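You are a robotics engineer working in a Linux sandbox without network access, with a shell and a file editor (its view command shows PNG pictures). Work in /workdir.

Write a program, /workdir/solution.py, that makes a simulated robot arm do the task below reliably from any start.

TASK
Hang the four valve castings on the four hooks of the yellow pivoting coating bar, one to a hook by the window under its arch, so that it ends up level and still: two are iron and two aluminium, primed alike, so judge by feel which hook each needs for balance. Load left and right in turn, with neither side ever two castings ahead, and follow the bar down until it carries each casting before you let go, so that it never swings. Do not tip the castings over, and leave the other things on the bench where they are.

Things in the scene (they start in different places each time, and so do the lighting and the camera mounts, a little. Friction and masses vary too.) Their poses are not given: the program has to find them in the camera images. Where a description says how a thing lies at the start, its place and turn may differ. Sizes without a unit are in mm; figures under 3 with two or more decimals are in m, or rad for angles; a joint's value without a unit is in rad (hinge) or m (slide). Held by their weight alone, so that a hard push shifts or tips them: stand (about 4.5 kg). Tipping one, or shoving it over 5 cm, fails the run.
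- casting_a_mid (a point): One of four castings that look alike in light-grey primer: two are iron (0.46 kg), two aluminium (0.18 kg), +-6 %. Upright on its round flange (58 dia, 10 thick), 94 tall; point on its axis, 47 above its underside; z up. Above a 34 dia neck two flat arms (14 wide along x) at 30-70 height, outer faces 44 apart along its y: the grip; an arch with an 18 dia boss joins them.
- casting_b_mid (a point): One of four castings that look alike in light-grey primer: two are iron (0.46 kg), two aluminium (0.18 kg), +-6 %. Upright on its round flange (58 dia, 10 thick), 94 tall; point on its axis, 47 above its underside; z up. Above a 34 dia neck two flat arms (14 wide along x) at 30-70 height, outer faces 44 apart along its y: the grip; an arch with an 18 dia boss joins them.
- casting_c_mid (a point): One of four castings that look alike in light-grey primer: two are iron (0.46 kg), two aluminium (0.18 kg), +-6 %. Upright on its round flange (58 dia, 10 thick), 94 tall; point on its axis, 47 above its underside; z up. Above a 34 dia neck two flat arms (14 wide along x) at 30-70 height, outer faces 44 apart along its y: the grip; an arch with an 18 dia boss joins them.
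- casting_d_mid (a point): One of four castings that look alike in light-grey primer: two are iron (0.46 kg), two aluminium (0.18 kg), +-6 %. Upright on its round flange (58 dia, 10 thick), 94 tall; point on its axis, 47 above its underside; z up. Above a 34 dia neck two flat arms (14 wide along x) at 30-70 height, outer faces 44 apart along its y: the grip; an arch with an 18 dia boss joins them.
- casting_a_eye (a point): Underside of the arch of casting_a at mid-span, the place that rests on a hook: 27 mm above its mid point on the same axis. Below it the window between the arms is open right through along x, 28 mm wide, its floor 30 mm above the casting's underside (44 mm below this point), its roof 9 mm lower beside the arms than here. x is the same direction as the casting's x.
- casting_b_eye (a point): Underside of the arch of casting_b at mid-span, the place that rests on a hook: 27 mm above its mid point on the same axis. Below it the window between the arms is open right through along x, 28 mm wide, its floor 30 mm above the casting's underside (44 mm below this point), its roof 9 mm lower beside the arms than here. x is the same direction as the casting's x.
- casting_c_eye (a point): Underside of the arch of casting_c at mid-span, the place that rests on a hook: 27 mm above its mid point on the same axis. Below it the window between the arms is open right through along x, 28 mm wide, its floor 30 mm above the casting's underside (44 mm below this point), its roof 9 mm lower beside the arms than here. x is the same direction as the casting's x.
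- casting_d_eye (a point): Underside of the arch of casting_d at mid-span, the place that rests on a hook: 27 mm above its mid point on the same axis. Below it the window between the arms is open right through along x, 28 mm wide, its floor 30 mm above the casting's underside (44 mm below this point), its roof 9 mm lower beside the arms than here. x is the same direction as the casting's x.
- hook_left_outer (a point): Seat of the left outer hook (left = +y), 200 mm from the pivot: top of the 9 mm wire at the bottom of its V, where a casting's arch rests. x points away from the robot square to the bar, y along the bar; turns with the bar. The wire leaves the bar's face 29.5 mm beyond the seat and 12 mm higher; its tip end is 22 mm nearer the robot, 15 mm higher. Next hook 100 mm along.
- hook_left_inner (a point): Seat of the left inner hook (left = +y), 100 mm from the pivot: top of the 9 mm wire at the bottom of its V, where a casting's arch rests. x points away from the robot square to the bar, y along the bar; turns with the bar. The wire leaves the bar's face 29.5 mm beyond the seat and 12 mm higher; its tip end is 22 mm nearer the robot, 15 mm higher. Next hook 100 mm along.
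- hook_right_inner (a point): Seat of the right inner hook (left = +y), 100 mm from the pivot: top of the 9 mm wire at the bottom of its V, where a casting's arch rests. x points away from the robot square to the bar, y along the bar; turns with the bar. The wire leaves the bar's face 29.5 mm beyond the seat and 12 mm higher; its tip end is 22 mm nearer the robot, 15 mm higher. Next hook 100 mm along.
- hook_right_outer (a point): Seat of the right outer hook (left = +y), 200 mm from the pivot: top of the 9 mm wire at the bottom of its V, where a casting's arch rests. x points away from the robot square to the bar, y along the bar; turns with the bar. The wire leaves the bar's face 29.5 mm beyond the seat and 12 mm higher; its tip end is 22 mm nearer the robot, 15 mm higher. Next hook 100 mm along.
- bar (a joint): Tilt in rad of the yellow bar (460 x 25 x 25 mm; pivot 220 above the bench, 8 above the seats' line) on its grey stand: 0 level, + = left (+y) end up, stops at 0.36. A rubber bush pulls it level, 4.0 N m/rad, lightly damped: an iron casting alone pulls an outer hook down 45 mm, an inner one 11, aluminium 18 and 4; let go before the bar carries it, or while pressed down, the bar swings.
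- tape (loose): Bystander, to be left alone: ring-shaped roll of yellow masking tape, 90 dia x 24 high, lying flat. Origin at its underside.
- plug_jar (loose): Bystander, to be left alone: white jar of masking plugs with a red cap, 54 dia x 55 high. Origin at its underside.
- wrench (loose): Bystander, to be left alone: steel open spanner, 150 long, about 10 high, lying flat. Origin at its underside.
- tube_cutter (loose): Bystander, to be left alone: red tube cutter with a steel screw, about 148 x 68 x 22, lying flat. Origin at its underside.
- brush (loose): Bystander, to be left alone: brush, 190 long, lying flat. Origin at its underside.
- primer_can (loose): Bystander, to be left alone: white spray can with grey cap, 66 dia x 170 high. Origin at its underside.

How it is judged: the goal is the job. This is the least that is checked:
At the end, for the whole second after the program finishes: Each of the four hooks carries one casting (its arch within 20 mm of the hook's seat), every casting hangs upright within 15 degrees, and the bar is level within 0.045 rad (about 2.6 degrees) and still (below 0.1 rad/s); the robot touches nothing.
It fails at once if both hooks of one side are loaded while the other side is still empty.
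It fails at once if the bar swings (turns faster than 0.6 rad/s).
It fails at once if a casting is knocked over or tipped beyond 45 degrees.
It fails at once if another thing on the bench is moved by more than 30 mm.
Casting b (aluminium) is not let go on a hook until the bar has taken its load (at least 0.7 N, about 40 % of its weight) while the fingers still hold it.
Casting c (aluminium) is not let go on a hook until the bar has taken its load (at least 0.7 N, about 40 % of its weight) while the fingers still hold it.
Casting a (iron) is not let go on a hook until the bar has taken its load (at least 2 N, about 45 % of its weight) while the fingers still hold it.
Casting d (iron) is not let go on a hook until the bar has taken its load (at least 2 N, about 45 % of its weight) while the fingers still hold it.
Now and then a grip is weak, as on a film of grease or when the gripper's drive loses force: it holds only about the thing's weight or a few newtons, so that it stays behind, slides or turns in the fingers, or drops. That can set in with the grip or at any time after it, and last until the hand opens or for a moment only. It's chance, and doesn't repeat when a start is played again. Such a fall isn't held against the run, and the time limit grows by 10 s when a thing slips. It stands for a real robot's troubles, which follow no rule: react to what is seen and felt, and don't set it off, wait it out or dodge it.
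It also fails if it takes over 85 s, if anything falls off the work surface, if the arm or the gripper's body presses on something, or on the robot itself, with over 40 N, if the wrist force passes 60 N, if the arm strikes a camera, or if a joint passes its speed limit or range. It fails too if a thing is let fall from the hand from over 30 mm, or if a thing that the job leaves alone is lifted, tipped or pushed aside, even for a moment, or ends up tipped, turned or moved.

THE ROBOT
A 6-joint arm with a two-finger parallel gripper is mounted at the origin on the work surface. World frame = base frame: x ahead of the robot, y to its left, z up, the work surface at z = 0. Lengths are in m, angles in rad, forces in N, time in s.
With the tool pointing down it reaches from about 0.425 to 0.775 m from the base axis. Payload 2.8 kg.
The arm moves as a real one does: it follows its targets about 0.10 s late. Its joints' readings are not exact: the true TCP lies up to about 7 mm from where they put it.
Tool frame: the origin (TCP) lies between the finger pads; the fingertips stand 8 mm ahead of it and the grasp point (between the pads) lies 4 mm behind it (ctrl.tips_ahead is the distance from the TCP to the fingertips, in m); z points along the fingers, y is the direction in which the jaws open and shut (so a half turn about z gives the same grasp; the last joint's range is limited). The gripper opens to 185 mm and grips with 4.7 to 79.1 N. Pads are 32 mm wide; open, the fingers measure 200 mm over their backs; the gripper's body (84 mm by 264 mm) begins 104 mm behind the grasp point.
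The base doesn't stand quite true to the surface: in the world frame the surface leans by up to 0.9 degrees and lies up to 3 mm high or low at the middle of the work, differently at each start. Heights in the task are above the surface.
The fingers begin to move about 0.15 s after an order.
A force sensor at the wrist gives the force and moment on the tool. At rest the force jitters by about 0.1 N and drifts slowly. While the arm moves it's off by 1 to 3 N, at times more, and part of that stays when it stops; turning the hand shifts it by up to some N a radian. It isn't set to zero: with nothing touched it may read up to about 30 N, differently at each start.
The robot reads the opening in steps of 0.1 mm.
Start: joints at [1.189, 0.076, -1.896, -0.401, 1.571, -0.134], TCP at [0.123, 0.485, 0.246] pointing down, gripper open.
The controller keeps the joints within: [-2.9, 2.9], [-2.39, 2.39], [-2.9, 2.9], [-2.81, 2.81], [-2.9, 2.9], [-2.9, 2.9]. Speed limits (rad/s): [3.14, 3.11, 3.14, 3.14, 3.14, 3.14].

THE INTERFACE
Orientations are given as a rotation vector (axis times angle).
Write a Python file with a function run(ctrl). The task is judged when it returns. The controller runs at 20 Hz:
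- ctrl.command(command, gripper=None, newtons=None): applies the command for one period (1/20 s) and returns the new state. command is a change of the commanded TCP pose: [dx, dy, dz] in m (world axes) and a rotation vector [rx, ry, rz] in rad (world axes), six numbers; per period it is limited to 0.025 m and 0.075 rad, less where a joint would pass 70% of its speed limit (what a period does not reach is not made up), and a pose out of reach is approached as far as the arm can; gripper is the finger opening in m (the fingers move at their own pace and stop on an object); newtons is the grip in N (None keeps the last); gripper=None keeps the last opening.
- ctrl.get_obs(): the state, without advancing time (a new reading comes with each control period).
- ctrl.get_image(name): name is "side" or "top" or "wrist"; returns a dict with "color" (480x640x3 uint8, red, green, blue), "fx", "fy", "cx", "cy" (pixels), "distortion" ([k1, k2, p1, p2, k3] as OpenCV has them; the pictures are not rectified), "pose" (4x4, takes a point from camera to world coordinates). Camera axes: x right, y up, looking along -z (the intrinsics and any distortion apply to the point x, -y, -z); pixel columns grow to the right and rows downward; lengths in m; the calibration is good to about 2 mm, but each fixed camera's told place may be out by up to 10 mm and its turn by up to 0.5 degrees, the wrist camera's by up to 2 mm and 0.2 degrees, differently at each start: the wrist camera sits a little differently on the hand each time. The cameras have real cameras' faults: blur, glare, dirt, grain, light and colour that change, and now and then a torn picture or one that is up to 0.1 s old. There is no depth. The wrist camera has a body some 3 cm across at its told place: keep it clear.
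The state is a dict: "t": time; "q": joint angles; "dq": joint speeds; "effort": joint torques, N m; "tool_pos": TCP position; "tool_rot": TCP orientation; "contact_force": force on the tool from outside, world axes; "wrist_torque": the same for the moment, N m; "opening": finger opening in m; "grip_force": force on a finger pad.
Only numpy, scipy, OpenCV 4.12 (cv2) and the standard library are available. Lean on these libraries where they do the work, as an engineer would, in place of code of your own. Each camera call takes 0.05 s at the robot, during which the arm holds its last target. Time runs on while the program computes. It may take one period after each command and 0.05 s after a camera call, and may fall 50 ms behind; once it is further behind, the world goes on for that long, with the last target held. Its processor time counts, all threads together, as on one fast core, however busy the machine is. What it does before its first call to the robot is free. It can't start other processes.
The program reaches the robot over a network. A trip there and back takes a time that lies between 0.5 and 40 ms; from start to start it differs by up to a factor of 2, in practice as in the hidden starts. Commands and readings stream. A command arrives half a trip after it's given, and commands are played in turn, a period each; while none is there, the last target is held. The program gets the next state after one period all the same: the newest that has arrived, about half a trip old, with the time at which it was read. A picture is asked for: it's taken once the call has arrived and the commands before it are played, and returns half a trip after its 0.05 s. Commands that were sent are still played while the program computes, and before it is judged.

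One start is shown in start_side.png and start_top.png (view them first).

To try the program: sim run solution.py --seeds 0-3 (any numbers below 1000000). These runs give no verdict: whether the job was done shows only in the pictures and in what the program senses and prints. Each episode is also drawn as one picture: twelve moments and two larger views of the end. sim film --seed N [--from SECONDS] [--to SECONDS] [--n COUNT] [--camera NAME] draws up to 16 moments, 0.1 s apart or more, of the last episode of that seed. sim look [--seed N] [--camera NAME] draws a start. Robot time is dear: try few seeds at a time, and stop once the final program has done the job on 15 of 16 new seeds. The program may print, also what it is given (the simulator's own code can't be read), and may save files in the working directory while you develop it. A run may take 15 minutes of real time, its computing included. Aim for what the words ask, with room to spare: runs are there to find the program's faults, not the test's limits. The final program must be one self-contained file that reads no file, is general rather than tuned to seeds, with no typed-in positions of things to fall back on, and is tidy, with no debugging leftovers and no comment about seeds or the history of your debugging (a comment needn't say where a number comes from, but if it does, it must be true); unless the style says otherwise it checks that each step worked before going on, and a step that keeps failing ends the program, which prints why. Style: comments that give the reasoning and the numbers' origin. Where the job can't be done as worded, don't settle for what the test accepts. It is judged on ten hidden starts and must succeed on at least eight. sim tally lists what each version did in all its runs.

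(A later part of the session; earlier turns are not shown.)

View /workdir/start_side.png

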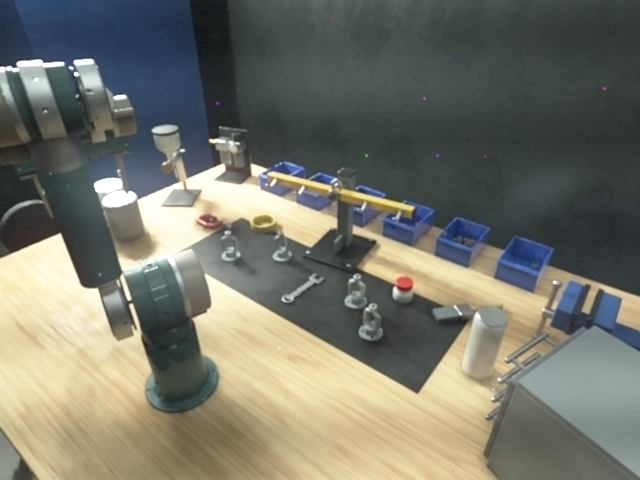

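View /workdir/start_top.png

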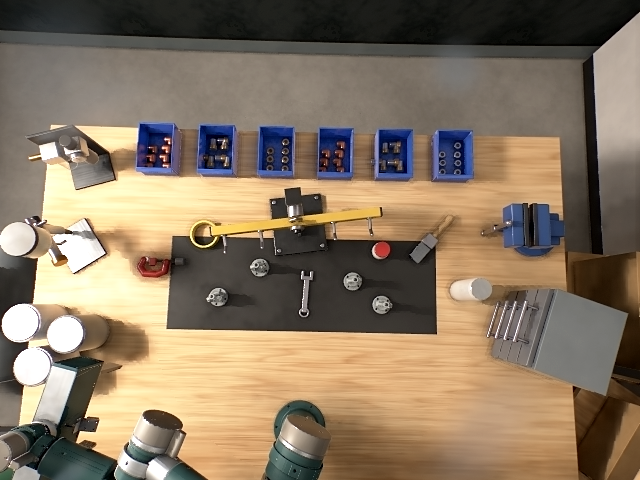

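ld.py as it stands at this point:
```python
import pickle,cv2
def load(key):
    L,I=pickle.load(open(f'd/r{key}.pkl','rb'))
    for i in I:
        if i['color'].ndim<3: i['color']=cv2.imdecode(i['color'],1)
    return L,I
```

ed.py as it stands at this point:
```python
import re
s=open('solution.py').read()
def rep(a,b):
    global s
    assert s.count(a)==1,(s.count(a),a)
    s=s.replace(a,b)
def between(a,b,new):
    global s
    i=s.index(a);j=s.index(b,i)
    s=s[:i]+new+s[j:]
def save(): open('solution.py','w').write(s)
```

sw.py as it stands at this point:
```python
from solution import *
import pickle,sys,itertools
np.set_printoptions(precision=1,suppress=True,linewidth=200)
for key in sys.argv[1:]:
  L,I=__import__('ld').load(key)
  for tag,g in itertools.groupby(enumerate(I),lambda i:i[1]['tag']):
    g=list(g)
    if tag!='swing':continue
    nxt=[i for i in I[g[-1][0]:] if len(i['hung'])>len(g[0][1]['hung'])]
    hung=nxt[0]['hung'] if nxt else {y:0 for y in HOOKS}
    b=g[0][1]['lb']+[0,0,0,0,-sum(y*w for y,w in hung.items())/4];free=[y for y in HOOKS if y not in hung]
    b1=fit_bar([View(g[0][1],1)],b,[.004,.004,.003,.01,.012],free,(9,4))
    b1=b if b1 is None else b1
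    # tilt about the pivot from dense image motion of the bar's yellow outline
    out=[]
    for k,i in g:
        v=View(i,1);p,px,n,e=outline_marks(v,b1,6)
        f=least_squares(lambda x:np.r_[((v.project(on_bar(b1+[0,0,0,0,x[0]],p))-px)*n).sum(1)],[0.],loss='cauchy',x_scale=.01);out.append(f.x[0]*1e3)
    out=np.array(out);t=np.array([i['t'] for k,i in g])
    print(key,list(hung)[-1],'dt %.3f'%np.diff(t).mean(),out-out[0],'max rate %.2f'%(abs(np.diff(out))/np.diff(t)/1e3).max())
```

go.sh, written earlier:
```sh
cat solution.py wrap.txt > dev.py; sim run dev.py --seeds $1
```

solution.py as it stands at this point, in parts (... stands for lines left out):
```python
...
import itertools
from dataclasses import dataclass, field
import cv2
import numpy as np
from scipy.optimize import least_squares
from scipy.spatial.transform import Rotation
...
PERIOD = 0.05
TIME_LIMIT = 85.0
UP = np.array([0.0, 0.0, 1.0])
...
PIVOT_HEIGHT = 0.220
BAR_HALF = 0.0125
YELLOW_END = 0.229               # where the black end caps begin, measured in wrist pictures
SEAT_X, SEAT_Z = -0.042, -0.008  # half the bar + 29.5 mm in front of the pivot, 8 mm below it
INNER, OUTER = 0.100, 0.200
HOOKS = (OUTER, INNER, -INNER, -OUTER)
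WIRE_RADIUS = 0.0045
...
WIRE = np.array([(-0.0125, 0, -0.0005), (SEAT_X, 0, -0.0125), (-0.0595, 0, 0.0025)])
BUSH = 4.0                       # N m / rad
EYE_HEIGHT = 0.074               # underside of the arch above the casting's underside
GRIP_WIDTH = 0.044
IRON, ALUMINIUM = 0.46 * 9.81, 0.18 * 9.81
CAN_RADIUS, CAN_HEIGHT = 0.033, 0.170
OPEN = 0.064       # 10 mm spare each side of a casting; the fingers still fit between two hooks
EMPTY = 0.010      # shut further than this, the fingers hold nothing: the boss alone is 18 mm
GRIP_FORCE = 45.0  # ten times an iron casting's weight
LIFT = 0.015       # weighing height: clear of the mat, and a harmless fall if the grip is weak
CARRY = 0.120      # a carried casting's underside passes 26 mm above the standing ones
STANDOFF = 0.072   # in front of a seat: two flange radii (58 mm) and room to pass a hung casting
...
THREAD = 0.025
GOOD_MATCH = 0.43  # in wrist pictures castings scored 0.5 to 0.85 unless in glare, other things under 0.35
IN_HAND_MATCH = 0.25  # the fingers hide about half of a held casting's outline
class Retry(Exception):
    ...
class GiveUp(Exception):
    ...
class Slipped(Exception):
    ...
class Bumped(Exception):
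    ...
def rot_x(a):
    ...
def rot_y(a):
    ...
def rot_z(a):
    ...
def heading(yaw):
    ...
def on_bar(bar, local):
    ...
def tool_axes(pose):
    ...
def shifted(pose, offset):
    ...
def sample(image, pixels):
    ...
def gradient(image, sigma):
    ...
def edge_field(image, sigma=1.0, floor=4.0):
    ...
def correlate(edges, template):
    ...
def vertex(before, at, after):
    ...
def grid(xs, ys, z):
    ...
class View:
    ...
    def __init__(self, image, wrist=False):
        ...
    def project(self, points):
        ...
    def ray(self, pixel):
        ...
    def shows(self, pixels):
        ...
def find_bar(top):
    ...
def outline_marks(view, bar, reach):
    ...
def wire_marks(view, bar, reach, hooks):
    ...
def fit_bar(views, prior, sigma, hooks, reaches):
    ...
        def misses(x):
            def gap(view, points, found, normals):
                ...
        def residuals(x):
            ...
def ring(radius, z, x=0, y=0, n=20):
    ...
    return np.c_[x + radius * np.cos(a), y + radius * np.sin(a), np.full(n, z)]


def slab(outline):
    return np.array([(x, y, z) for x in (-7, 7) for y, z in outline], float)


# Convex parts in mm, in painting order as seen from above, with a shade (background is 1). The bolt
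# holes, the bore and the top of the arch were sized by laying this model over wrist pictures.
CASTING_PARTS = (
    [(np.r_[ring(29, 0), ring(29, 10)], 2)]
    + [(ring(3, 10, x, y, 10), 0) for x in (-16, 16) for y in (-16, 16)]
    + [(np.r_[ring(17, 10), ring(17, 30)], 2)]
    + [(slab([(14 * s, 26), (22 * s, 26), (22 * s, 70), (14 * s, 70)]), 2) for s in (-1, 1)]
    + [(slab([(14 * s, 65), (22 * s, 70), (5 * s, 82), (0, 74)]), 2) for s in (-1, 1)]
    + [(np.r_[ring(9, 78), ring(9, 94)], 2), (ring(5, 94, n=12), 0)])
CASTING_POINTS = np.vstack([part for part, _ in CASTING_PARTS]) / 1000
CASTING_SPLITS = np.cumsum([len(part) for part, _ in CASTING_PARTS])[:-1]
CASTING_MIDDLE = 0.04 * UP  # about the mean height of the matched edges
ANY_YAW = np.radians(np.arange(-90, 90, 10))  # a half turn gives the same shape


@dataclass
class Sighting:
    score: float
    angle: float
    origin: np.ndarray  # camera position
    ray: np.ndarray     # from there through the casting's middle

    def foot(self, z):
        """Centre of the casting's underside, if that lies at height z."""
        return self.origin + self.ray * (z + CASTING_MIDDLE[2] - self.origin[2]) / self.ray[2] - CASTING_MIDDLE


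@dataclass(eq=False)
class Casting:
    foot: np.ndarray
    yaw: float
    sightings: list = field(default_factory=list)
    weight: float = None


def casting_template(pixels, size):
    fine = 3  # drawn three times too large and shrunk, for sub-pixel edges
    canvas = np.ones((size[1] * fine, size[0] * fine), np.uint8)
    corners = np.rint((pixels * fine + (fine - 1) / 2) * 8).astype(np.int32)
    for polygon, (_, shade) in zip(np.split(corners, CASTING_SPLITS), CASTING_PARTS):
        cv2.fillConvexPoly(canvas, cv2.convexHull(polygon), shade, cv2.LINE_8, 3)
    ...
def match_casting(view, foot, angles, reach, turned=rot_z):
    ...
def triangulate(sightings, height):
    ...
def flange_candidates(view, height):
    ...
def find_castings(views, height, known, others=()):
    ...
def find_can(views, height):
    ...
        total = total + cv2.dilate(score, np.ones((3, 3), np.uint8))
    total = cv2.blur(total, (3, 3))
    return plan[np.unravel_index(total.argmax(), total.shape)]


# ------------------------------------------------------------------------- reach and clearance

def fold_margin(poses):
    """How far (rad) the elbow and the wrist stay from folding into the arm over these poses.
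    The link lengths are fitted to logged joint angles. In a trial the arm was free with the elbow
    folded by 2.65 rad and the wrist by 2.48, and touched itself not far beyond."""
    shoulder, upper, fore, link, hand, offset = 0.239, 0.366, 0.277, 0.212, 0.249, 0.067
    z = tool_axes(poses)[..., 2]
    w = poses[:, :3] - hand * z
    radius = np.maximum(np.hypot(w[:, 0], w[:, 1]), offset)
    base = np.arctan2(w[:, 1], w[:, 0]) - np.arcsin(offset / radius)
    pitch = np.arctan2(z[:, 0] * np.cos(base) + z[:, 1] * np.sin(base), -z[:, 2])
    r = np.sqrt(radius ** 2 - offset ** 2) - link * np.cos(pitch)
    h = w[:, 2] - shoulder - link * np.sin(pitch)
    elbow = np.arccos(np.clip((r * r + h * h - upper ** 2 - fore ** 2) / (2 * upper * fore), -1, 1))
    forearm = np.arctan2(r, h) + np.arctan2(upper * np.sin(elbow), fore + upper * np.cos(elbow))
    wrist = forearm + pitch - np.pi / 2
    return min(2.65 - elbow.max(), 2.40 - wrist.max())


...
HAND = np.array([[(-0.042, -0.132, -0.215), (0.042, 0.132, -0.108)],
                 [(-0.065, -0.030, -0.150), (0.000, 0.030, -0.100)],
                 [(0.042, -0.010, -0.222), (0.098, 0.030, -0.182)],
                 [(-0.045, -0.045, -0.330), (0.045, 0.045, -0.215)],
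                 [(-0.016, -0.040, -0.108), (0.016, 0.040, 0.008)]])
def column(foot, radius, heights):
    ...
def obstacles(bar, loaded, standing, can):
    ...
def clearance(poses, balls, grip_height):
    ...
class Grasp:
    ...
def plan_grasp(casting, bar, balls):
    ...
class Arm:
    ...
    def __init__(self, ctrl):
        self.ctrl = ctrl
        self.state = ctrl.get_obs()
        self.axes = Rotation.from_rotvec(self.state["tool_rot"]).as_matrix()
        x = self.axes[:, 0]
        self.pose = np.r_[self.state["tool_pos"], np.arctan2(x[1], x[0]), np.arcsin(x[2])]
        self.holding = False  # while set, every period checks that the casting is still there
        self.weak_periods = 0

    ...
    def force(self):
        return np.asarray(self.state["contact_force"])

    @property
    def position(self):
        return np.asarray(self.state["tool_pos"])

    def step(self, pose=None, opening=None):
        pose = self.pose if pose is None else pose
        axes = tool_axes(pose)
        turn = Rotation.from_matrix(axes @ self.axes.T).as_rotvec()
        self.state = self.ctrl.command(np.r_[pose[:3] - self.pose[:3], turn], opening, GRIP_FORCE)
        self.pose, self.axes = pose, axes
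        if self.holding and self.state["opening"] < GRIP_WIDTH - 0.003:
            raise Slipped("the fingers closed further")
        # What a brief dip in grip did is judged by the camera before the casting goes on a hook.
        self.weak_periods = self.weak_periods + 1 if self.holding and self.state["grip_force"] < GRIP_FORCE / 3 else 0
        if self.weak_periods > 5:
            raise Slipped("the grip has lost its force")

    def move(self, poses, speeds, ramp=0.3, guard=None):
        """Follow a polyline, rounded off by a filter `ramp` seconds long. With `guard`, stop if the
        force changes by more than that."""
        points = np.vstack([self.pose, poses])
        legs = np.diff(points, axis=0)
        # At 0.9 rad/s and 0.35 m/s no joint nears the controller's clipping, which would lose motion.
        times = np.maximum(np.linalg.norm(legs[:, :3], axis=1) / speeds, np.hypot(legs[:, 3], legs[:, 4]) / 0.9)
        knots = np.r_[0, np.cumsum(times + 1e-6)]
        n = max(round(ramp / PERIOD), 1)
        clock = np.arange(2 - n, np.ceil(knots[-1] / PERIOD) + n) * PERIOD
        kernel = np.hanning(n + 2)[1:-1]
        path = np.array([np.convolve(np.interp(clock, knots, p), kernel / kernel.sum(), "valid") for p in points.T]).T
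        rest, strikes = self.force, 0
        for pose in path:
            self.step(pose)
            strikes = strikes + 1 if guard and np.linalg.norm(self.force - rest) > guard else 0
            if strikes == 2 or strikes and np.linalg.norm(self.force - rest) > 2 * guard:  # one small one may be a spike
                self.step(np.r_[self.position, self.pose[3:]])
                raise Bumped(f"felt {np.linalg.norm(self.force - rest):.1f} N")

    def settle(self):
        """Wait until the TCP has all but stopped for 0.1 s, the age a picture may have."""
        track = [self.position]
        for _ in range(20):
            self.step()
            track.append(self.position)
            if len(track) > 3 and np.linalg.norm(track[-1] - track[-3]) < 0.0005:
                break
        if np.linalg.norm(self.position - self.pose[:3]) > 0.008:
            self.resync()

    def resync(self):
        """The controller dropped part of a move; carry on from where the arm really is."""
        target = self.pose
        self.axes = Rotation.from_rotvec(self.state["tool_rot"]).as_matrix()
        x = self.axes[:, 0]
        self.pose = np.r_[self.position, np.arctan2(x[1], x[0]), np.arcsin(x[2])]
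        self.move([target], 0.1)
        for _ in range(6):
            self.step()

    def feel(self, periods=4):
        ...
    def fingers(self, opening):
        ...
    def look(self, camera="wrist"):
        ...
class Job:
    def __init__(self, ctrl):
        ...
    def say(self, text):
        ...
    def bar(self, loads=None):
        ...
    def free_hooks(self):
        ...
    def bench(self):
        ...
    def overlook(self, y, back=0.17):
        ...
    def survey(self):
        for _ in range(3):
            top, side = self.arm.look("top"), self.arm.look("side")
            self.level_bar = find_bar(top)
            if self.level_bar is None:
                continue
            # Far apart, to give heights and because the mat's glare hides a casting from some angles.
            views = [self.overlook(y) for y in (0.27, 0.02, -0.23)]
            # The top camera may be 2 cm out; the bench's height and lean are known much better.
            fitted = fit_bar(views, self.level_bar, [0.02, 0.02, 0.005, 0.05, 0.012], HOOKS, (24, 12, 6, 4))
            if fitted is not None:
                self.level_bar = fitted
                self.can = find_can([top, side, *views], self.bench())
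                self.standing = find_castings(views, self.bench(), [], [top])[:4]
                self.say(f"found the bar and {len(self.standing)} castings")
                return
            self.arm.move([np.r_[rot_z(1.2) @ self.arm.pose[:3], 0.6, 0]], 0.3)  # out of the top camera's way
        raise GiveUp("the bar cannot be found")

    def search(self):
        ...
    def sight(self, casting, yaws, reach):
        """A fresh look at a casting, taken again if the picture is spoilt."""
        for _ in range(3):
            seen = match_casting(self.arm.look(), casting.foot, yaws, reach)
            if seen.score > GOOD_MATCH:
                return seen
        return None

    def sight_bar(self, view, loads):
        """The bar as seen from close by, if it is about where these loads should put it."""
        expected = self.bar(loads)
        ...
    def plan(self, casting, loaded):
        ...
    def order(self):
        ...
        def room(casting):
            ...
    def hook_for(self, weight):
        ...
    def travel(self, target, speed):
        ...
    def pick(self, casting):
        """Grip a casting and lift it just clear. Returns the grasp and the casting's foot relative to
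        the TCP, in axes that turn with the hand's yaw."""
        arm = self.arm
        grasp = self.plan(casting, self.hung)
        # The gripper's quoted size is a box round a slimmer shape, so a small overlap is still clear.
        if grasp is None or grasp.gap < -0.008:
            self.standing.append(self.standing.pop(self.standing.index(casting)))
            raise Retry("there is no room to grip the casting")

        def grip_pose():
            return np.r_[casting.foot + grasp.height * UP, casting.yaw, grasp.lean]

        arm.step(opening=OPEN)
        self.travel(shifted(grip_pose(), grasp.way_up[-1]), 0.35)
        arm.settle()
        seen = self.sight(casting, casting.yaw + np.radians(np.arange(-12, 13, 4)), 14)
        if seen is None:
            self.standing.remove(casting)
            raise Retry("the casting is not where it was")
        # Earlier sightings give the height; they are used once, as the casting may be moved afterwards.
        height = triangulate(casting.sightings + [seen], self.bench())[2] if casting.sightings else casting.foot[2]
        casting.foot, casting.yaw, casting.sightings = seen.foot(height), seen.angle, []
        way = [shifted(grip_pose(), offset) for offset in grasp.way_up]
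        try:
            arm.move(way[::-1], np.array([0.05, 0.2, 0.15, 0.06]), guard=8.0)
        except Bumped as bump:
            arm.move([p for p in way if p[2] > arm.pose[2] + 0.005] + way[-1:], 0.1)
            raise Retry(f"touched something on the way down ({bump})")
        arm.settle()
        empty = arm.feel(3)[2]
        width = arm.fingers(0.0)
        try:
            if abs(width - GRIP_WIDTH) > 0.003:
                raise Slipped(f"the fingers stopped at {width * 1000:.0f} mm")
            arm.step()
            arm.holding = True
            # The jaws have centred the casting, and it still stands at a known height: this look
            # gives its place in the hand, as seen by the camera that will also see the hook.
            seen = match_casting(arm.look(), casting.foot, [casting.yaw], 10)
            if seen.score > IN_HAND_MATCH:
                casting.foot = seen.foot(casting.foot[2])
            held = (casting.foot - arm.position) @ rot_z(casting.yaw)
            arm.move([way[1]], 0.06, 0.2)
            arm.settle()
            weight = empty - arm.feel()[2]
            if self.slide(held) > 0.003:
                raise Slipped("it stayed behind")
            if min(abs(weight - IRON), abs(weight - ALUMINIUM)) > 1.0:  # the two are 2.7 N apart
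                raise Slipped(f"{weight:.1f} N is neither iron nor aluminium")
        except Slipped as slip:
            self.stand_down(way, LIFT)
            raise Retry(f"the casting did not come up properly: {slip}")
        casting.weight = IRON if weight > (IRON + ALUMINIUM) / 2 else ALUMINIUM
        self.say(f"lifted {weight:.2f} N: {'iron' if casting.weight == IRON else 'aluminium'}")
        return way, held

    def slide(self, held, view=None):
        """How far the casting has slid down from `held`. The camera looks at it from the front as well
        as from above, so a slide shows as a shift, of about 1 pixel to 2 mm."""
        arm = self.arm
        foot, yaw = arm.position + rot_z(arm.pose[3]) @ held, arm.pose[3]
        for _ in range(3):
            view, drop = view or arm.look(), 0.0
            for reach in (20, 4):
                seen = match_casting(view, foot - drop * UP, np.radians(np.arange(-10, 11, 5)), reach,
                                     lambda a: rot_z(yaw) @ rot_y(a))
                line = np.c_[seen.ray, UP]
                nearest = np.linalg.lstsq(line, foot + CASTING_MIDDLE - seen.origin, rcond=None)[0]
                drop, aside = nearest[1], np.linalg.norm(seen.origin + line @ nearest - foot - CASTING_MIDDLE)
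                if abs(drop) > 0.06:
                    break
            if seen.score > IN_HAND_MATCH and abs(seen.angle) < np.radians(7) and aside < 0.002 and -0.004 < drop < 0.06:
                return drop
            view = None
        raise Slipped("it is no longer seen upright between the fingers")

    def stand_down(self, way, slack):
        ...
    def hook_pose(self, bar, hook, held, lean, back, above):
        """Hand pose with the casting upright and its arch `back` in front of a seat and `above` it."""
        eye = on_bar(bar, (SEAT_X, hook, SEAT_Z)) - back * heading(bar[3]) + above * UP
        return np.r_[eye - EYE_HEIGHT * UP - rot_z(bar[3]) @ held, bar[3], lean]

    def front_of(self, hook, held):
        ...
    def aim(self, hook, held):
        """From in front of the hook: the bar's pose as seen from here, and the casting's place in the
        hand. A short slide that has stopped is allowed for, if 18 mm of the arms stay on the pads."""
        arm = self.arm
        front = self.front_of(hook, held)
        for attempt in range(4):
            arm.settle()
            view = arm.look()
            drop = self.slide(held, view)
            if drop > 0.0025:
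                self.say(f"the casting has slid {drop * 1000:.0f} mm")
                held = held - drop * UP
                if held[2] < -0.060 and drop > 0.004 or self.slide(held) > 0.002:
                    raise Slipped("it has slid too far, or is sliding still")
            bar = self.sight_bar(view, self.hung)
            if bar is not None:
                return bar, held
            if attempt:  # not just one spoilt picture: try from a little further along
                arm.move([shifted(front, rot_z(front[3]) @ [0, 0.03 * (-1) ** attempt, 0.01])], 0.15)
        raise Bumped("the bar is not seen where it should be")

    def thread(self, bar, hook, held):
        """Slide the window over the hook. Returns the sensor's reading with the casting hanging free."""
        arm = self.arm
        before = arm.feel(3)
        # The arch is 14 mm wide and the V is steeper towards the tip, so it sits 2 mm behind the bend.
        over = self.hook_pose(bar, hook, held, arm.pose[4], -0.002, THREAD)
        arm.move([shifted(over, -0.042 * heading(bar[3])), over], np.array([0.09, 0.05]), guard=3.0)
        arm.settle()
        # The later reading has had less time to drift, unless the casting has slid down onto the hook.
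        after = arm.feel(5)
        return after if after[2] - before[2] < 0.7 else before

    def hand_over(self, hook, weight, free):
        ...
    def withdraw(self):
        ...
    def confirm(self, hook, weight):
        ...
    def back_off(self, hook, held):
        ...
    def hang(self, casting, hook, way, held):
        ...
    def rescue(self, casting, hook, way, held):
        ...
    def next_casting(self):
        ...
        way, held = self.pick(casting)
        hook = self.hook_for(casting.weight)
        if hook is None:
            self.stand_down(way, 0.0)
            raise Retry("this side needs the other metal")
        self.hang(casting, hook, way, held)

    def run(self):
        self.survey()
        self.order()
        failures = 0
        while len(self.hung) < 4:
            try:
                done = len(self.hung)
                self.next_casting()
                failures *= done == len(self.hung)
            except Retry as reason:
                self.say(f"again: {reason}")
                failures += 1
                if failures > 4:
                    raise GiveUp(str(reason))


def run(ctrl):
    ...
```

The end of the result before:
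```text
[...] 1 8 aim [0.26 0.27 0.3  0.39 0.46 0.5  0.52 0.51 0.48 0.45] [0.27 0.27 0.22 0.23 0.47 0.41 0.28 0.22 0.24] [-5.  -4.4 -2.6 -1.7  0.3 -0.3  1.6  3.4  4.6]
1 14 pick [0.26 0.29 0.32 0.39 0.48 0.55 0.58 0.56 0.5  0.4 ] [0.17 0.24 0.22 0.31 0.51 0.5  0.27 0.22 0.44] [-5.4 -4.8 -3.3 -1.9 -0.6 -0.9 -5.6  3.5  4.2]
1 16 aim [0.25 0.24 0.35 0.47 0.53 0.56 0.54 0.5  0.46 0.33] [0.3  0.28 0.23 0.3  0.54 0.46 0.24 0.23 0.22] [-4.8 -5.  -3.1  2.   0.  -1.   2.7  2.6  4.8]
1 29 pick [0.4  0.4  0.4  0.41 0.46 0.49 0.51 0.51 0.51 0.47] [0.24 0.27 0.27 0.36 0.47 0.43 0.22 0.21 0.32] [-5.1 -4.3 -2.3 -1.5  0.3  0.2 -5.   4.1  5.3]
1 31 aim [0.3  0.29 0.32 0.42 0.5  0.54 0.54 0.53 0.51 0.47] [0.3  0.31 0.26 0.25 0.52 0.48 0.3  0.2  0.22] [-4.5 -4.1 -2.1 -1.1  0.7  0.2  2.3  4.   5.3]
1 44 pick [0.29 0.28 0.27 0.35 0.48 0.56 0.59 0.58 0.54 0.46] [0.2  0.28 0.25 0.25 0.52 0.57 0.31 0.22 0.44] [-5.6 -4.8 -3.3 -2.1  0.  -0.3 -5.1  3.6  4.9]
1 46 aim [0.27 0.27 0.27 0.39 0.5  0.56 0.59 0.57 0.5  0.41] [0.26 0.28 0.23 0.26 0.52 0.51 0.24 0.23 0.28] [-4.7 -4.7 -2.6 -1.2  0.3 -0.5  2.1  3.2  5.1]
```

```bash
cd /workdir; cat > t9.py <<'E'
from solution import *
import ld
out=[]
for key,k in ((353008,6),(348380,6),(348380,53),(1,14)):
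  L,I=ld.load(key);i=I[k]
  for z in (.047,.058):
        v=View(i,1);o=i['obs'];A=Rotation.from_rotvec(o['tool_rot']).as_matrix();yaw=np.arctan2(A[1,0],A[0,0])
        s=match_casting(v,o['tool_pos']-z*UP,[yaw],8);q=s.foot(o['tool_pos'][2]-z)
        u=np.array([245,215]);im=cv2.resize(i['color'][215:335,245:365,::-1],None,fx=4,fy=4,interpolation=cv2.INTER_CUBIC)
        t=casting_template((v.project(CASTING_POINTS@rot_z(yaw).T+q)-u)*4+1.5,(480,480));im[np.hypot(t[...,0],t[...,1])>.3]=(0,0,255);out.append(im)
cv2.imwrite('m.png',np.vstack([np.hstack(out[0::2]),np.hstack(out[1::2])]))
E
python3 t9.py
```

View /workdir/m.png

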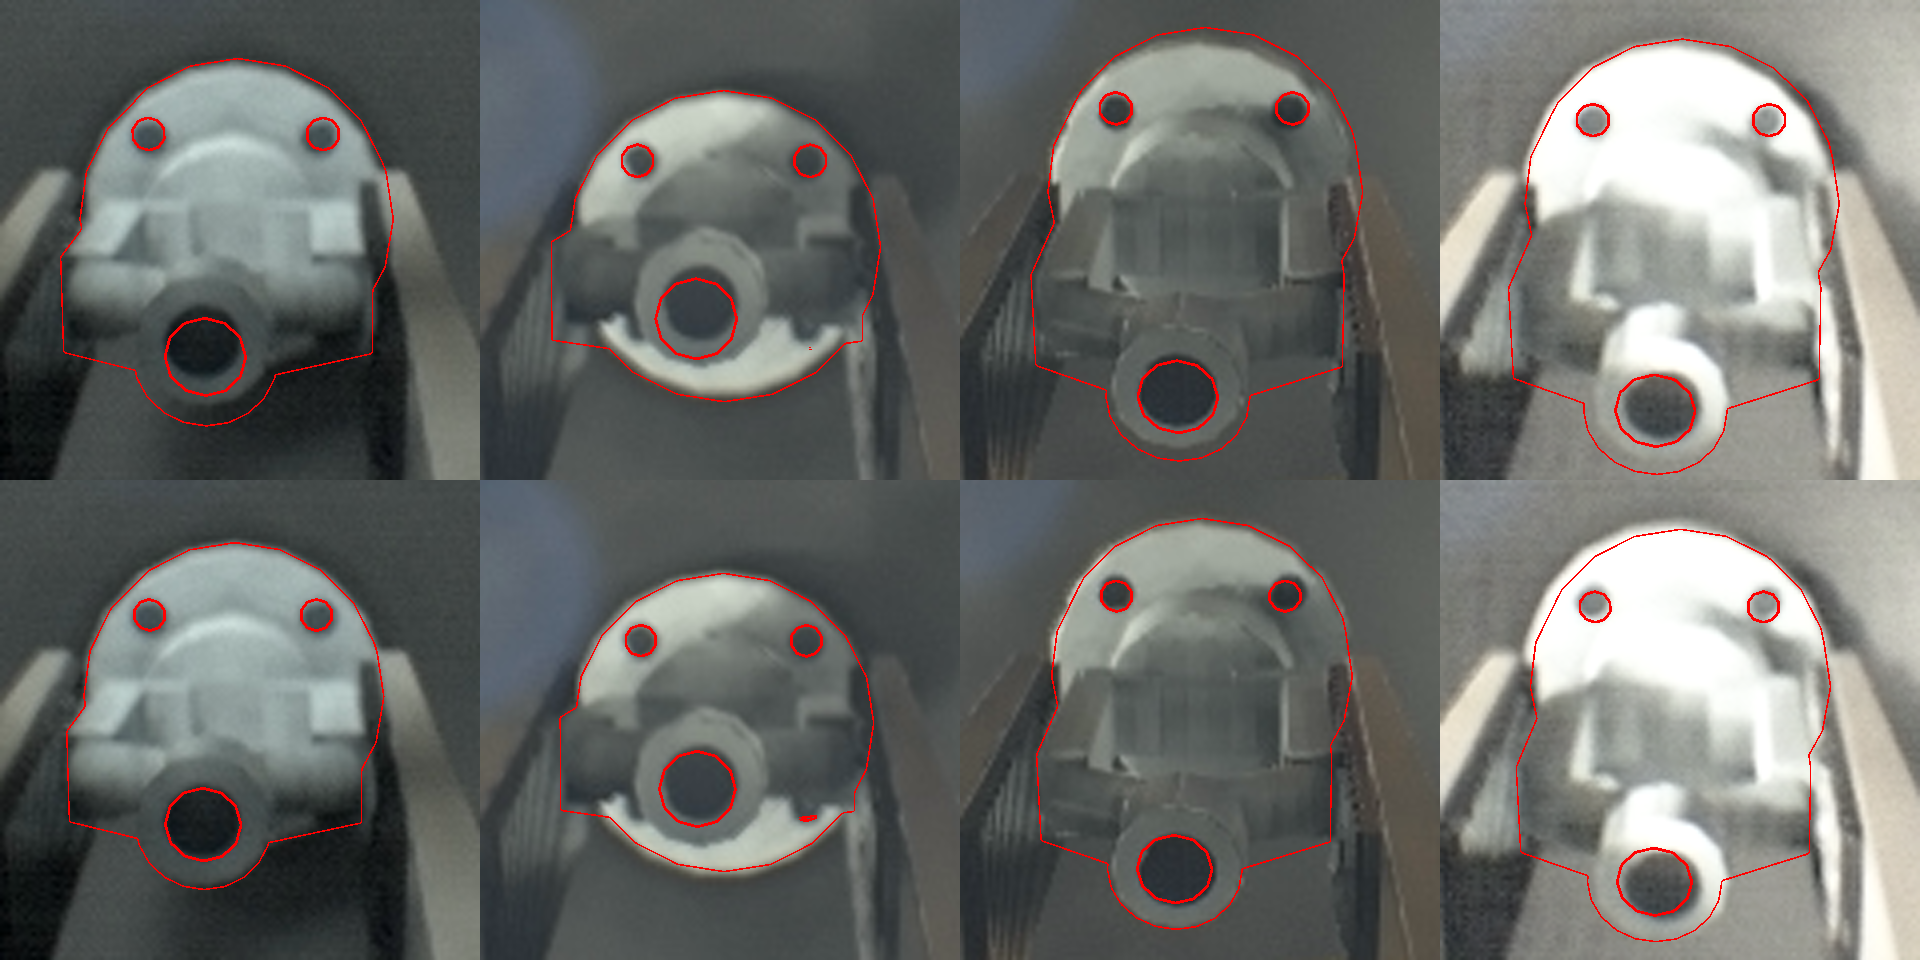

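```bash
cd /workdir; cat > t10.py <<'E'
import solution as S
from solution import *
import ld
data=[]
for key in (353008,348380,1):
  L,I=ld.load(key);n=0
  for k,i in enumerate(I):
    if i['tag']=='pick':
        v=View(i,1);o=i['obs'];A=Rotation.from_rotvec(o['tool_rot']).as_matrix();yaw=np.arctan2(A[1,0],A[0,0])
        hand=o['opening']<.05
        f=o['tool_pos']-(.047 if hand else .168)*UP
        s=match_casting(v,f,yaw+np.radians([0] if hand else [-4,-2,0,2,4]),10);data.append((v,s.foot(f[2]),s.angle));n+=1
        if key==353008 and n>3:break
def ev(p):
    fr,fz,hr,hp,br,bz,cr,cz,ay,az=p
    P=([(np.r_[ring(fr,0),ring(fr,fz)],2)]+[(ring(hr,fz,x,y,10),0) for x in(-hp,hp) for y in(-hp,hp)]+[(np.r_[ring(17,10),ring(17,30)],2)]
     +[(slab([(14*s,26),(ay*s,26),(ay*s,az),(14*s,az)]),2) for s in(-1,1)]+[(slab([(14*s,65),(ay*s,az),(5*s,82),(0,74)]),2) for s in(-1,1)]+[(np.r_[ring(br,78),ring(br,bz)],2),(ring(cr,cz,n=12),0)])
    S.CASTING_POINTS=np.vstack([a for a,_ in P])/1000
    return np.mean([match_casting(v,f,[a],3).score for v,f,a in data])
p=np.array([29,10,3,16,9,94,5,94,22,70.]);b=ev(p);print(len(data),b)
for it in range(8):
  for j,st in enumerate([.3,1,.2,.2,.3,1,.2,1,.3,1]):
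    for sg in(1,-1):
        q=p.copy();q[j]+=sg*st;e=ev(q)
        if e>b+.0005:p,b=q,e;break
print(p,b)
E
python3 t10.py
```

```text
20 0.6775333970785141
[28.1 12.   3.  15.4  8.1 92.   4.6 91.  23.2 70. ] 0.7646706104278564
```

```bash
cd /workdir; cat > e3.py <<'E'
import ed
from ed import rep,between,save
rep('''with a shade (background is 1). The bolt
# holes, the bore and the top of the arch were sized by laying this model over wrist pictures.''','''with a shade (background is 1). The sizes
# of flange, bolt holes, boss and bore were fitted to wrist pictures, where round parts look a little slim.''')
rep("np.r_[ring(29, 0), ring(29, 10)], 2","np.r_[ring(28.3, 0), ring(28.3, 10)], 2")
rep("for x in (-16, 16) for y in (-16, 16)","for x in (-15.5, 15.5) for y in (-15.5, 15.5)")
rep("(np.r_[ring(9, 78), ring(9, 94)], 2), (ring(5, 94, n=12), 0)","(np.r_[ring(8.2, 78), ring(8.2, 92)], 2), (ring(4.6, 92, n=12), 0)")
between('def fold_margin(','    shoulder, upper','''def joint_angles(poses):
    """Base, shoulder, elbow and wrist angles for poses. The link lengths are fitted to logged
    joint readings and good to 3 mm, which is enough for limits."""
''')
rep('''    return min(2.65 - elbow.max(), 2.40 - wrist.max())
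''','''    return np.c_[base, forearm - elbow, elbow, wrist]


def fold_margin(poses):
    """How far (rad) the elbow and the wrist stay from folding into the arm. In a trial it was free
    with the elbow folded by 2.65 rad and the wrist by 2.48, and touched itself not far beyond."""
    return np.min([2.65, 2.40] - joint_angles(poses)[:, 2:])
''')
between('        points = np.vstack([self.pose, poses])','        knots =','''        corners = np.vstack([self.pose, poses])
        points = np.vstack([self.pose] + [np.linspace(a, b, 9)[1:] for a, b in zip(corners, corners[1:])])
        legs = np.diff(points, axis=0)
        speeds = np.repeat(np.broadcast_to(speeds, len(poses)), 8)
        # The controller drops motion beyond 1.5 rad/s of turn or 2.2 rad/s of any joint: stay well under.
        times = np.max([np.linalg.norm(legs[:, :3], axis=1) / speeds, np.hypot(legs[:, 3], legs[:, 4]) / 0.9,
                        np.abs(np.diff(joint_angles(points), axis=0)).max(1) / 1.5], 0)
''')
between('        self.axes = Rotation','        self.holding = False','''        self.pose = self.read_pose()
        self.axes = tool_axes(self.pose)
''')
rep('''    def step(self, pose=None''','''    def read_pose(self):
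        x = Rotation.from_rotvec(self.state["tool_rot"]).as_matrix()[:, 0]
        return np.r_[self.position, np.arctan2(x[1], x[0]), np.arcsin(x[2])]

    def step(self, pose=None''')
between('        if np.linalg.norm(self.position - self.pose[:3]) > 0.008:','    def feel(','''
''')
rep('''self.step(np.r_[self.position, self.pose[3:]])''','''self.step(self.read_pose())''')
rep('''        self.axes = tool_axes(self.pose)
''','')
rep('''        axes = tool_axes(pose)
        turn = Rotation.from_matrix(axes @ self.axes.T).as_rotvec()''','''        turn = Rotation.from_matrix(tool_axes(pose) @ tool_axes(self.pose).T).as_rotvec()''')
rep("self.pose, self.axes = pose, axes","self.pose = pose")
rep('''        self.move([target], 0.1)''','') if 0 else None
# hold
rep('''@dataclass(eq=False)
class Casting:''','''@dataclass
class Hold:
    """A casting's place in the hand."""
    foot: np.ndarray  # relative to the TCP, in axes that turn with the hand's yaw
    pitch: float      # its apparent lean about the jaw axis, from the bench's lean and the arm's errors


@dataclass(eq=False)
class Casting:''')
rep('''Returns the grasp and the casting's foot relative to
        the TCP, in axes that turn with the hand's yaw."""''','''Returns the way out and its hold."""''')
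between('            seen = match_casting(arm.look(), casting.foot, [casting.yaw], 10)','            arm.move([way[1]]','''            for _ in range(3):
                seen = match_casting(arm.look(), casting.foot, np.radians(np.arange(-4, 4.1, 1)), 10,
                                     lambda a: rot_z(casting.yaw) @ rot_y(a))
                if seen.score > IN_HAND_MATCH:
                    break
            else:
                raise Slipped("it is not seen between the fingers")
            casting.foot = seen.foot(casting.foot[2])
            held = Hold((casting.foot - arm.position) @ rot_z(casting.yaw), seen.angle)
''')
rep("rot_z(arm.pose[3]) @ held, arm.pose[3]","rot_z(arm.pose[3]) @ held.foot, arm.pose[3]")
rep("np.radians(np.arange(-10, 11, 5)), reach,","held.pitch + np.radians([-16, -8, 0, 8, 16]), reach,")
rep('''            if seen.score > IN_HAND_MATCH and abs(seen.angle) < np.radians(7) and aside''','''            upright = abs(seen.angle - held.pitch) < np.radians(4)
            if seen.score > IN_HAND_MATCH and upright and aside''')
rep("rot_z(bar[3]) @ held, bar[3]","rot_z(bar[3]) @ held.foot, bar[3]")
rep("held = held - drop * UP","held = Hold(held.foot - drop * UP, held.pitch)")
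rep("if held[2] < -0.060","if held.foot[2] < -0.060")
rep('''-0.002, THREAD)
''','''-0.002, THREAD)
        over = shifted(over, arm.pose[:3] - arm.position)  # the camera's pose follows the readings, not the targets
''')
rep('''                    raise GiveUp(str(reason))
''','''                    raise GiveUp(str(reason))
        self.await_rest()
''')
rep('''    def run(self):
''','''    def await_rest(self):
        """Watch the bar for a full swing (about 0.5 s) at a time until it is still: 0.1 rad/s at
        that pace would be 0.016 rad from crest to trough."""
        deadline = min(self.arm.state["t"] + 8, max(TIME_LIMIT - 1.5, self.arm.state["t"] + 1))
        tilts = []
        while self.arm.state["t"] < deadline:
            bar = self.sight_bar(self.arm.look(), self.hung)
            self.arm.step()
            if bar is not None:
                tilts = tilts[-5:] + [bar[4] - self.level_bar[4]]
            if len(tilts) == 6 and np.ptp(tilts) < 0.006:
                self.say(f"done: the bar is still, at {np.mean(tilts):+.3f} rad")
                return
        self.say("all four are hung, but the bar was not seen to come to rest")

    def run(self):
''')
save()
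s=open('wrap.txt').read()
s=s.replace("(out[1]*1e3).round(1)","(out[1].foot*1e3).round(1),'pitch %.1f'%np.degrees(out[1].pitch)").replace("name=='sight_bar' and VERBOSE","name=='sight_bar' and old!='await_rest' and (old=='aim' or out is None)").replace("'survey pick","'await_rest survey pick")
open('wrap.txt','w').write(s)
E
python3 e3.py; sh go.sh 3-6 | tee o.txt; python3 sw.py $(awk '/key/{print $2}' o.txt)
```

```text
seed 3: ran (57.21 s, 1.2 s of it while the program computed)
  peaks (forces smoothed over 0.04 s; joint_speed as a share of its limit): {'wrist_N': 6.41, 'joint_speed': 0.51}
  printed:
      5.4 s  found the bar and 4 castings
          [ 0.583 -0.034  0.215  0.044  0.004] can [ 0.425 -0.502 -0.005] [([401, -218, -2], 39, [0.89, 0.86, 0.83]), ([418, 84, 0], -21, [0.88, 0.86, 0.46]), ([443, -121, -1], -11, [0.89, 0.82, 0.79]), ([330, 291, -2], 12, [0.55, 0.55])]
     10.7 s  lifted 5.06 N: iron
         held [  0.9   1.4 -47.3] pitch 0.4 lean 7 yaw -15 foot [ 446.6 -120.3   -1.1]
         bar [ 0.6 -0.2 -0.1  1.   8.5]
         push [-1.26  0.42  4.38] moved [ -0.1   1.4 -25.8]
     16.2 s  the hook carries 4.38 N
     18.0 s  hung on the hook at -100 mm; bar at +0.131 rad
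     22.4 s  lifted 4.44 N: iron
         held [  0.8   1.2 -46.9] pitch 0.3 lean 7 yaw -18 foot [420.1  83.9   0.5]
         bar [-0.3 -0.9 -0.1  0.   1.5]
         push [-1.57 -1.24  4.63] moved [ -0.7   0.  -27.4]
     28.0 s  the hook carries 4.63 N
     29.9 s  hung on the hook at +100 mm; bar at +0.005 rad
     34.4 s  lifted 2.10 N: aluminium
         held [  0.2   1.2 -46.9] pitch -0.6 lean 0 yaw 40 foot [ 401.4 -217.8   -2.3]
         slide -1.2
         bar [-0.4 -0.1 -0.5  0.5  4.9]
         push [ 0.55 -0.53  1.6 ] moved [  0.3   1.9 -30.8]
     40.2 s  the hook carries 1.60 N
     42.0 s  hung on the hook at -200 mm; bar at +0.093 rad
     47.5 s  lifted 1.81 N: aluminium
         held [  0.5   0.8 -46.8] pitch -0.1 lean 0 yaw 15 foot [331.8 290.   -0.2]
         bar [-1.1 -1.3  0.2  1.8 -1.5]
         push [ 0.87 -0.82  1.54] moved [  0.    0.1 -27. ]
     53.0 s  the hook carries 1.54 N
     54.9 s  hung on the hook at +200 mm; bar at -0.002 rad
     55.7 s  done: the bar is still, at -0.002 rad
    key 344975
     55.7 s  end
seed 4: ran (68.73 s, 0.97 s of it while the program computed)
  peaks (forces smoothed over 0.04 s; joint_speed as a share of its limit): {'wrist_N': 3.26, 'joint_speed': 0.49}
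  printed:
      5.6 s  found the bar and 4 castings
          [ 0.609 -0.027  0.216 -0.168 -0.006] can [ 0.425 -0.488 -0.004] [([503, -170, 2], -10, [0.87, 0.85, 0.78]), ([503, 95, -1], 9, [0.87, 0.83]), ([357, -220, 4], -16, [0.87, 0.81, 0.75]), ([451, 323, -4], 2, [0.82])]
     11.5 s  lifted 1.72 N: aluminium
         held [  1.1   1.4 -46.9] pitch 1.4 lean 20 yaw -14 foot [ 505.2 -168.4    2. ]
         slide 2.5
     13.0 s  the casting has slid 3 mm
         slide 8.2
     13.0 s  trouble: it has slid too far, or is sliding still
     19.3 s  again: the casting is back on the bench
     23.2 s  lifted 1.84 N: aluminium
         held [  1.3   1.3 -46.8] pitch 1.4 lean 20 yaw -14 foot [ 505.7 -166.5    2. ]
         slide 3.1
     24.7 s  the casting has slid 3 mm
         slide 10.5
     24.7 s  trouble: it has slid too far, or is sliding still
     31.1 s  again: the casting is back on the bench
     35.0 s  lifted 2.04 N: aluminium
         held [  1.1   1.3 -46.9] pitch 1.4 lean 20 yaw -13 foot [ 506.1 -164.2    2. ]
         slide 2.8
     36.9 s  the casting has slid 3 mm
         slide 3.4
     36.9 s  trouble: it has slid too far, or is sliding still
     43.1 s  again: the casting is back on the bench
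     47.0 s  lifted 1.75 N: aluminium
         held [  1.1   1.4 -46.9] pitch 1.5 lean 20 yaw -12 foot [ 506.5 -161.9    2. ]
         slide 3.3
     48.9 s  the casting has slid 3 mm
         slide 3.5
     48.9 s  trouble: it has slid too far, or is sliding still
     55.2 s  again: the casting is back on the bench
     59.1 s  lifted 1.22 N: aluminium
         held [  1.1   1.4 -46.9] pitch 1.5 lean 20 yaw -11 foot [ 506.8 -159.6    2. ]
         slide 2.7
     61.0 s  the casting has slid 3 mm
         slide 2.9
     61.0 s  trouble: it has slid too far, or is sliding still
     67.3 s  again: the casting is back on the bench
     67.3 s  stopped with 0 of 4 hung: the casting is back on the bench
    key 350228
     67.3 s  end
seed 5: ran (63.94 s, 1.13 s of it while the program computed)
  peaks (forces smoothed over 0.04 s; joint_speed as a share of its limit): {'wrist_N': 6.31, 'joint_speed': 0.54}
  printed:
      5.5 s  found the bar and 4 castings
          [0.583 0.01  0.216 0.044 0.012] can [ 0.39  -0.502 -0.004] [([388, -281, -2], 2, [0.89, 0.88, 0.7]), ([418, -96, -1], 33, [0.88, 0.87, 0.86]), ([363, 238, 5], 3, [0.91, 0.82, 0.67]), ([494, 178, 3], -8, [0.83, 0.83, 0.62])]
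     11.6 s  lifted 4.86 N: iron
         held [  1.2   1.2 -46.9] pitch 0.9 lean 20 yaw -6 foot [495.3 178.4   3.5]
         bar [-2.9 -0.7 -1.2  1.1  1.1]
         push [-1.63  0.16  4.74] moved [  1.4  -0.6 -25. ]
     17.0 s  the hook carries 4.74 N
     19.0 s  hung on the hook at +100 mm; bar at -0.114 rad
     23.3 s  lifted 2.04 N: aluminium
         held [  0.3   1.  -46.9] pitch -0.1 lean 7 yaw 31 foot [418.4 -94.7  -0.7]
         bar [ 1.6  0.3 -0.3 -1.1  7.6]
         push [-1.    0.78  1.56] moved [ -0.   -0.1 -28.3]
     29.0 s  the hook carries 1.56 N
     30.9 s  hung on the hook at -200 mm; bar at -0.009 rad
     37.2 s  again: the casting did not come up properly: the grip has lost its force
     40.8 s  lifted 2.05 N: aluminium
         held [  0.1   0.6 -47. ] pitch 0.6 lean 0 yaw 2 foot [ 390.4 -279.9   -2.7]
         bar [-1.6 -1.2 -0.2  0.  -1.5]
         push [-0.67 -0.2   1.87] moved [  0.1  -1.4 -33.3]
     47.5 s  the hook carries 1.87 N
     49.4 s  hung on the hook at +200 mm; bar at -0.115 rad
     53.4 s  lifted 4.49 N: iron
         held [  0.7   1.2 -47.1] pitch 1.3 lean 0 yaw 2 foot [364.5 238.3   5.6]
         bar [-0.9  0.2 -0.5  1.2 10.7]
         push [0.15 0.58 4.32] moved [ -0.4   0.3 -24.2]
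     59.6 s  the hook carries 4.32 N
     61.5 s  hung on the hook at -100 mm; bar at +0.003 rad
     62.4 s  done: the bar is still, at +0.003 rad
    key 349275
     62.4 s  end
seed 6: ran (66.55 s, 1.29 s of it while the program computed)
  peaks (forces smoothed over 0.04 s; joint_speed as a share of its limit): {'wrist_N': 6.04, 'joint_speed': 0.38}
  printed:
      5.4 s  found the bar and 4 castings
          [0.626 0.019 0.218 0.077 0.005] can [ 0.376 -0.453 -0.002] [([432, -52, 5], 20, [0.87, 0.86, 0.73]), ([439, 82, 2], 0, [0.86, 0.81]), ([418, -267, 4], 26, [0.83, 0.76, 0.75]), ([410, 283, 4], 8, [0.82, 0.44])]
     10.5 s  lifted 1.88 N: aluminium
         held [ -0.5   0.4 -47.2] pitch 1.2 lean 0 yaw 27 foot [ 419.3 -266.2    4.7]
         bar [ 2.4 -1.   0.1  0.7 -1.1]
         push [-1.13 -0.1   1.7 ] moved [  0.1  -2.2 -32. ]
     17.3 s  the hook carries 1.70 N
     19.3 s  hung on the hook at +200 mm; bar at -0.089 rad
     23.7 s  lifted 2.30 N: aluminium
         held [ -0.4   0.8 -47. ] pitch 1.3 lean 0 yaw 22 foot [432.4 -51.6   4.7]
         slide 4.6
     25.6 s  the casting has slid 5 mm
         slide 1.5
         bar [ 2.7  0.   0.9 -8.8  0.1]
         push [-0.23  1.39  2.01] moved [ -0.   0. -37.]
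     29.7 s  the hook carries 2.01 N
     31.6 s  hung on the hook at -200 mm; bar at +0.002 rad
     36.1 s  lifted 4.58 N: iron
         held [ -0.2   0.7 -47. ] pitch 1.1 lean 0 yaw 0 foot [440.7  83.5   2. ]
         bar [ 1.5 -0.6  0.4  1.6  5.7]
         push [-0.5  -0.3   4.43] moved [ -0.1  -1.3 -31.4]
     42.0 s  the hook carries 4.43 N
     43.8 s  hung on the hook at +100 mm; bar at -0.105 rad
     48.2 s  lifted 4.29 N: iron
         held [ -0.1   0.4 -46.9] pitch 1.4 lean 0 yaw 9 foot [412.5 281.7   4.6]
         bar [ 2.2  0.  -0.2 -1.  17.8]
         push [-1.46  0.35  4.46] moved [ -0.6   0.2 -28.2]
     54.8 s  the hook carries 4.46 N
     56.8 s  hung on the hook at -100 mm; bar at +0.036 rad
     64.9 s  all four are hung, but the bar was not seen to come to rest
    key 388152
     64.9 s  end
seed 3 drawn, picture: /workdir/pics/film_11_3.png
seed 4 drawn, picture: /workdir/pics/film_11_4.png
seed 5 drawn, picture: /workdir/pics/film_11_5.png
seed 6 drawn, picture: /workdir/pics/film_11_6.png
4 run
344975 -0.1 dt 0.075 [ 0.   0.3  1.3 17.3 24.5 24.7 22.3 21.9 18.  20. ] max rate 0.21
344975 0.1 dt 0.075 [0.  0.1 0.7 0.8 2.  1.9 1.8 1.7 1.7 1.4] max rate 0.02
344975 -0.2 dt 0.075 [ 0.   0.3  2.3 13.4 25.6 31.3 29.6 23.4 17.5 15. ] max rate 0.16
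344975 0.2 dt 0.075 [  0.    0.2  -0.6 -11.3 -18.7 -23.  -23.5 -20.7 -17.1 -14.1] max rate 0.14
349275 0.1 dt 0.081 [0.  0.  0.4 1.7 2.3 2.3 1.7 1.4 1.2 1.8] max rate 0.02
349275 -0.2 dt 0.082 [ 0.   0.6  2.3 11.6 19.3 21.4 18.1 12.8 10.6 12.4] max rate 0.11
349275 0.2 dt 0.081 [ 0.  -0.4  0.2 -1.3 -3.6 -5.  -5.2 -3.5 -2.4 -2.4] max rate 0.03
349275 -0.1 dt 0.082 [ 0.   0.3  0.8  7.2 13.6 16.3 14.8 12.9  7.9  7. ] max rate 0.08
388152 0.2 dt 0.080 [ 0.  -0.3  3.5 11.1 16.7 16.4 12.8 10.2 10.6 11.3] max rate 0.09
388152 -0.2 dt 0.080 [ 0.   0.1 -1.9 -2.9 -5.5 -4.9 -5.2 -2.8 -2.8 -4.2] max rate 0.03
388152 0.1 dt 0.080 [ 0.  -0.9 -0.1  0.5 -0.3 -0.2  0.7 -0.5  0.6 -0.6] max rate 0.01
388152 -0.1 dt 0.079 [0.  0.5 0.4 1.2 3.9 5.2 5.6 3.  2.4 1.6] max rate 0.03
```

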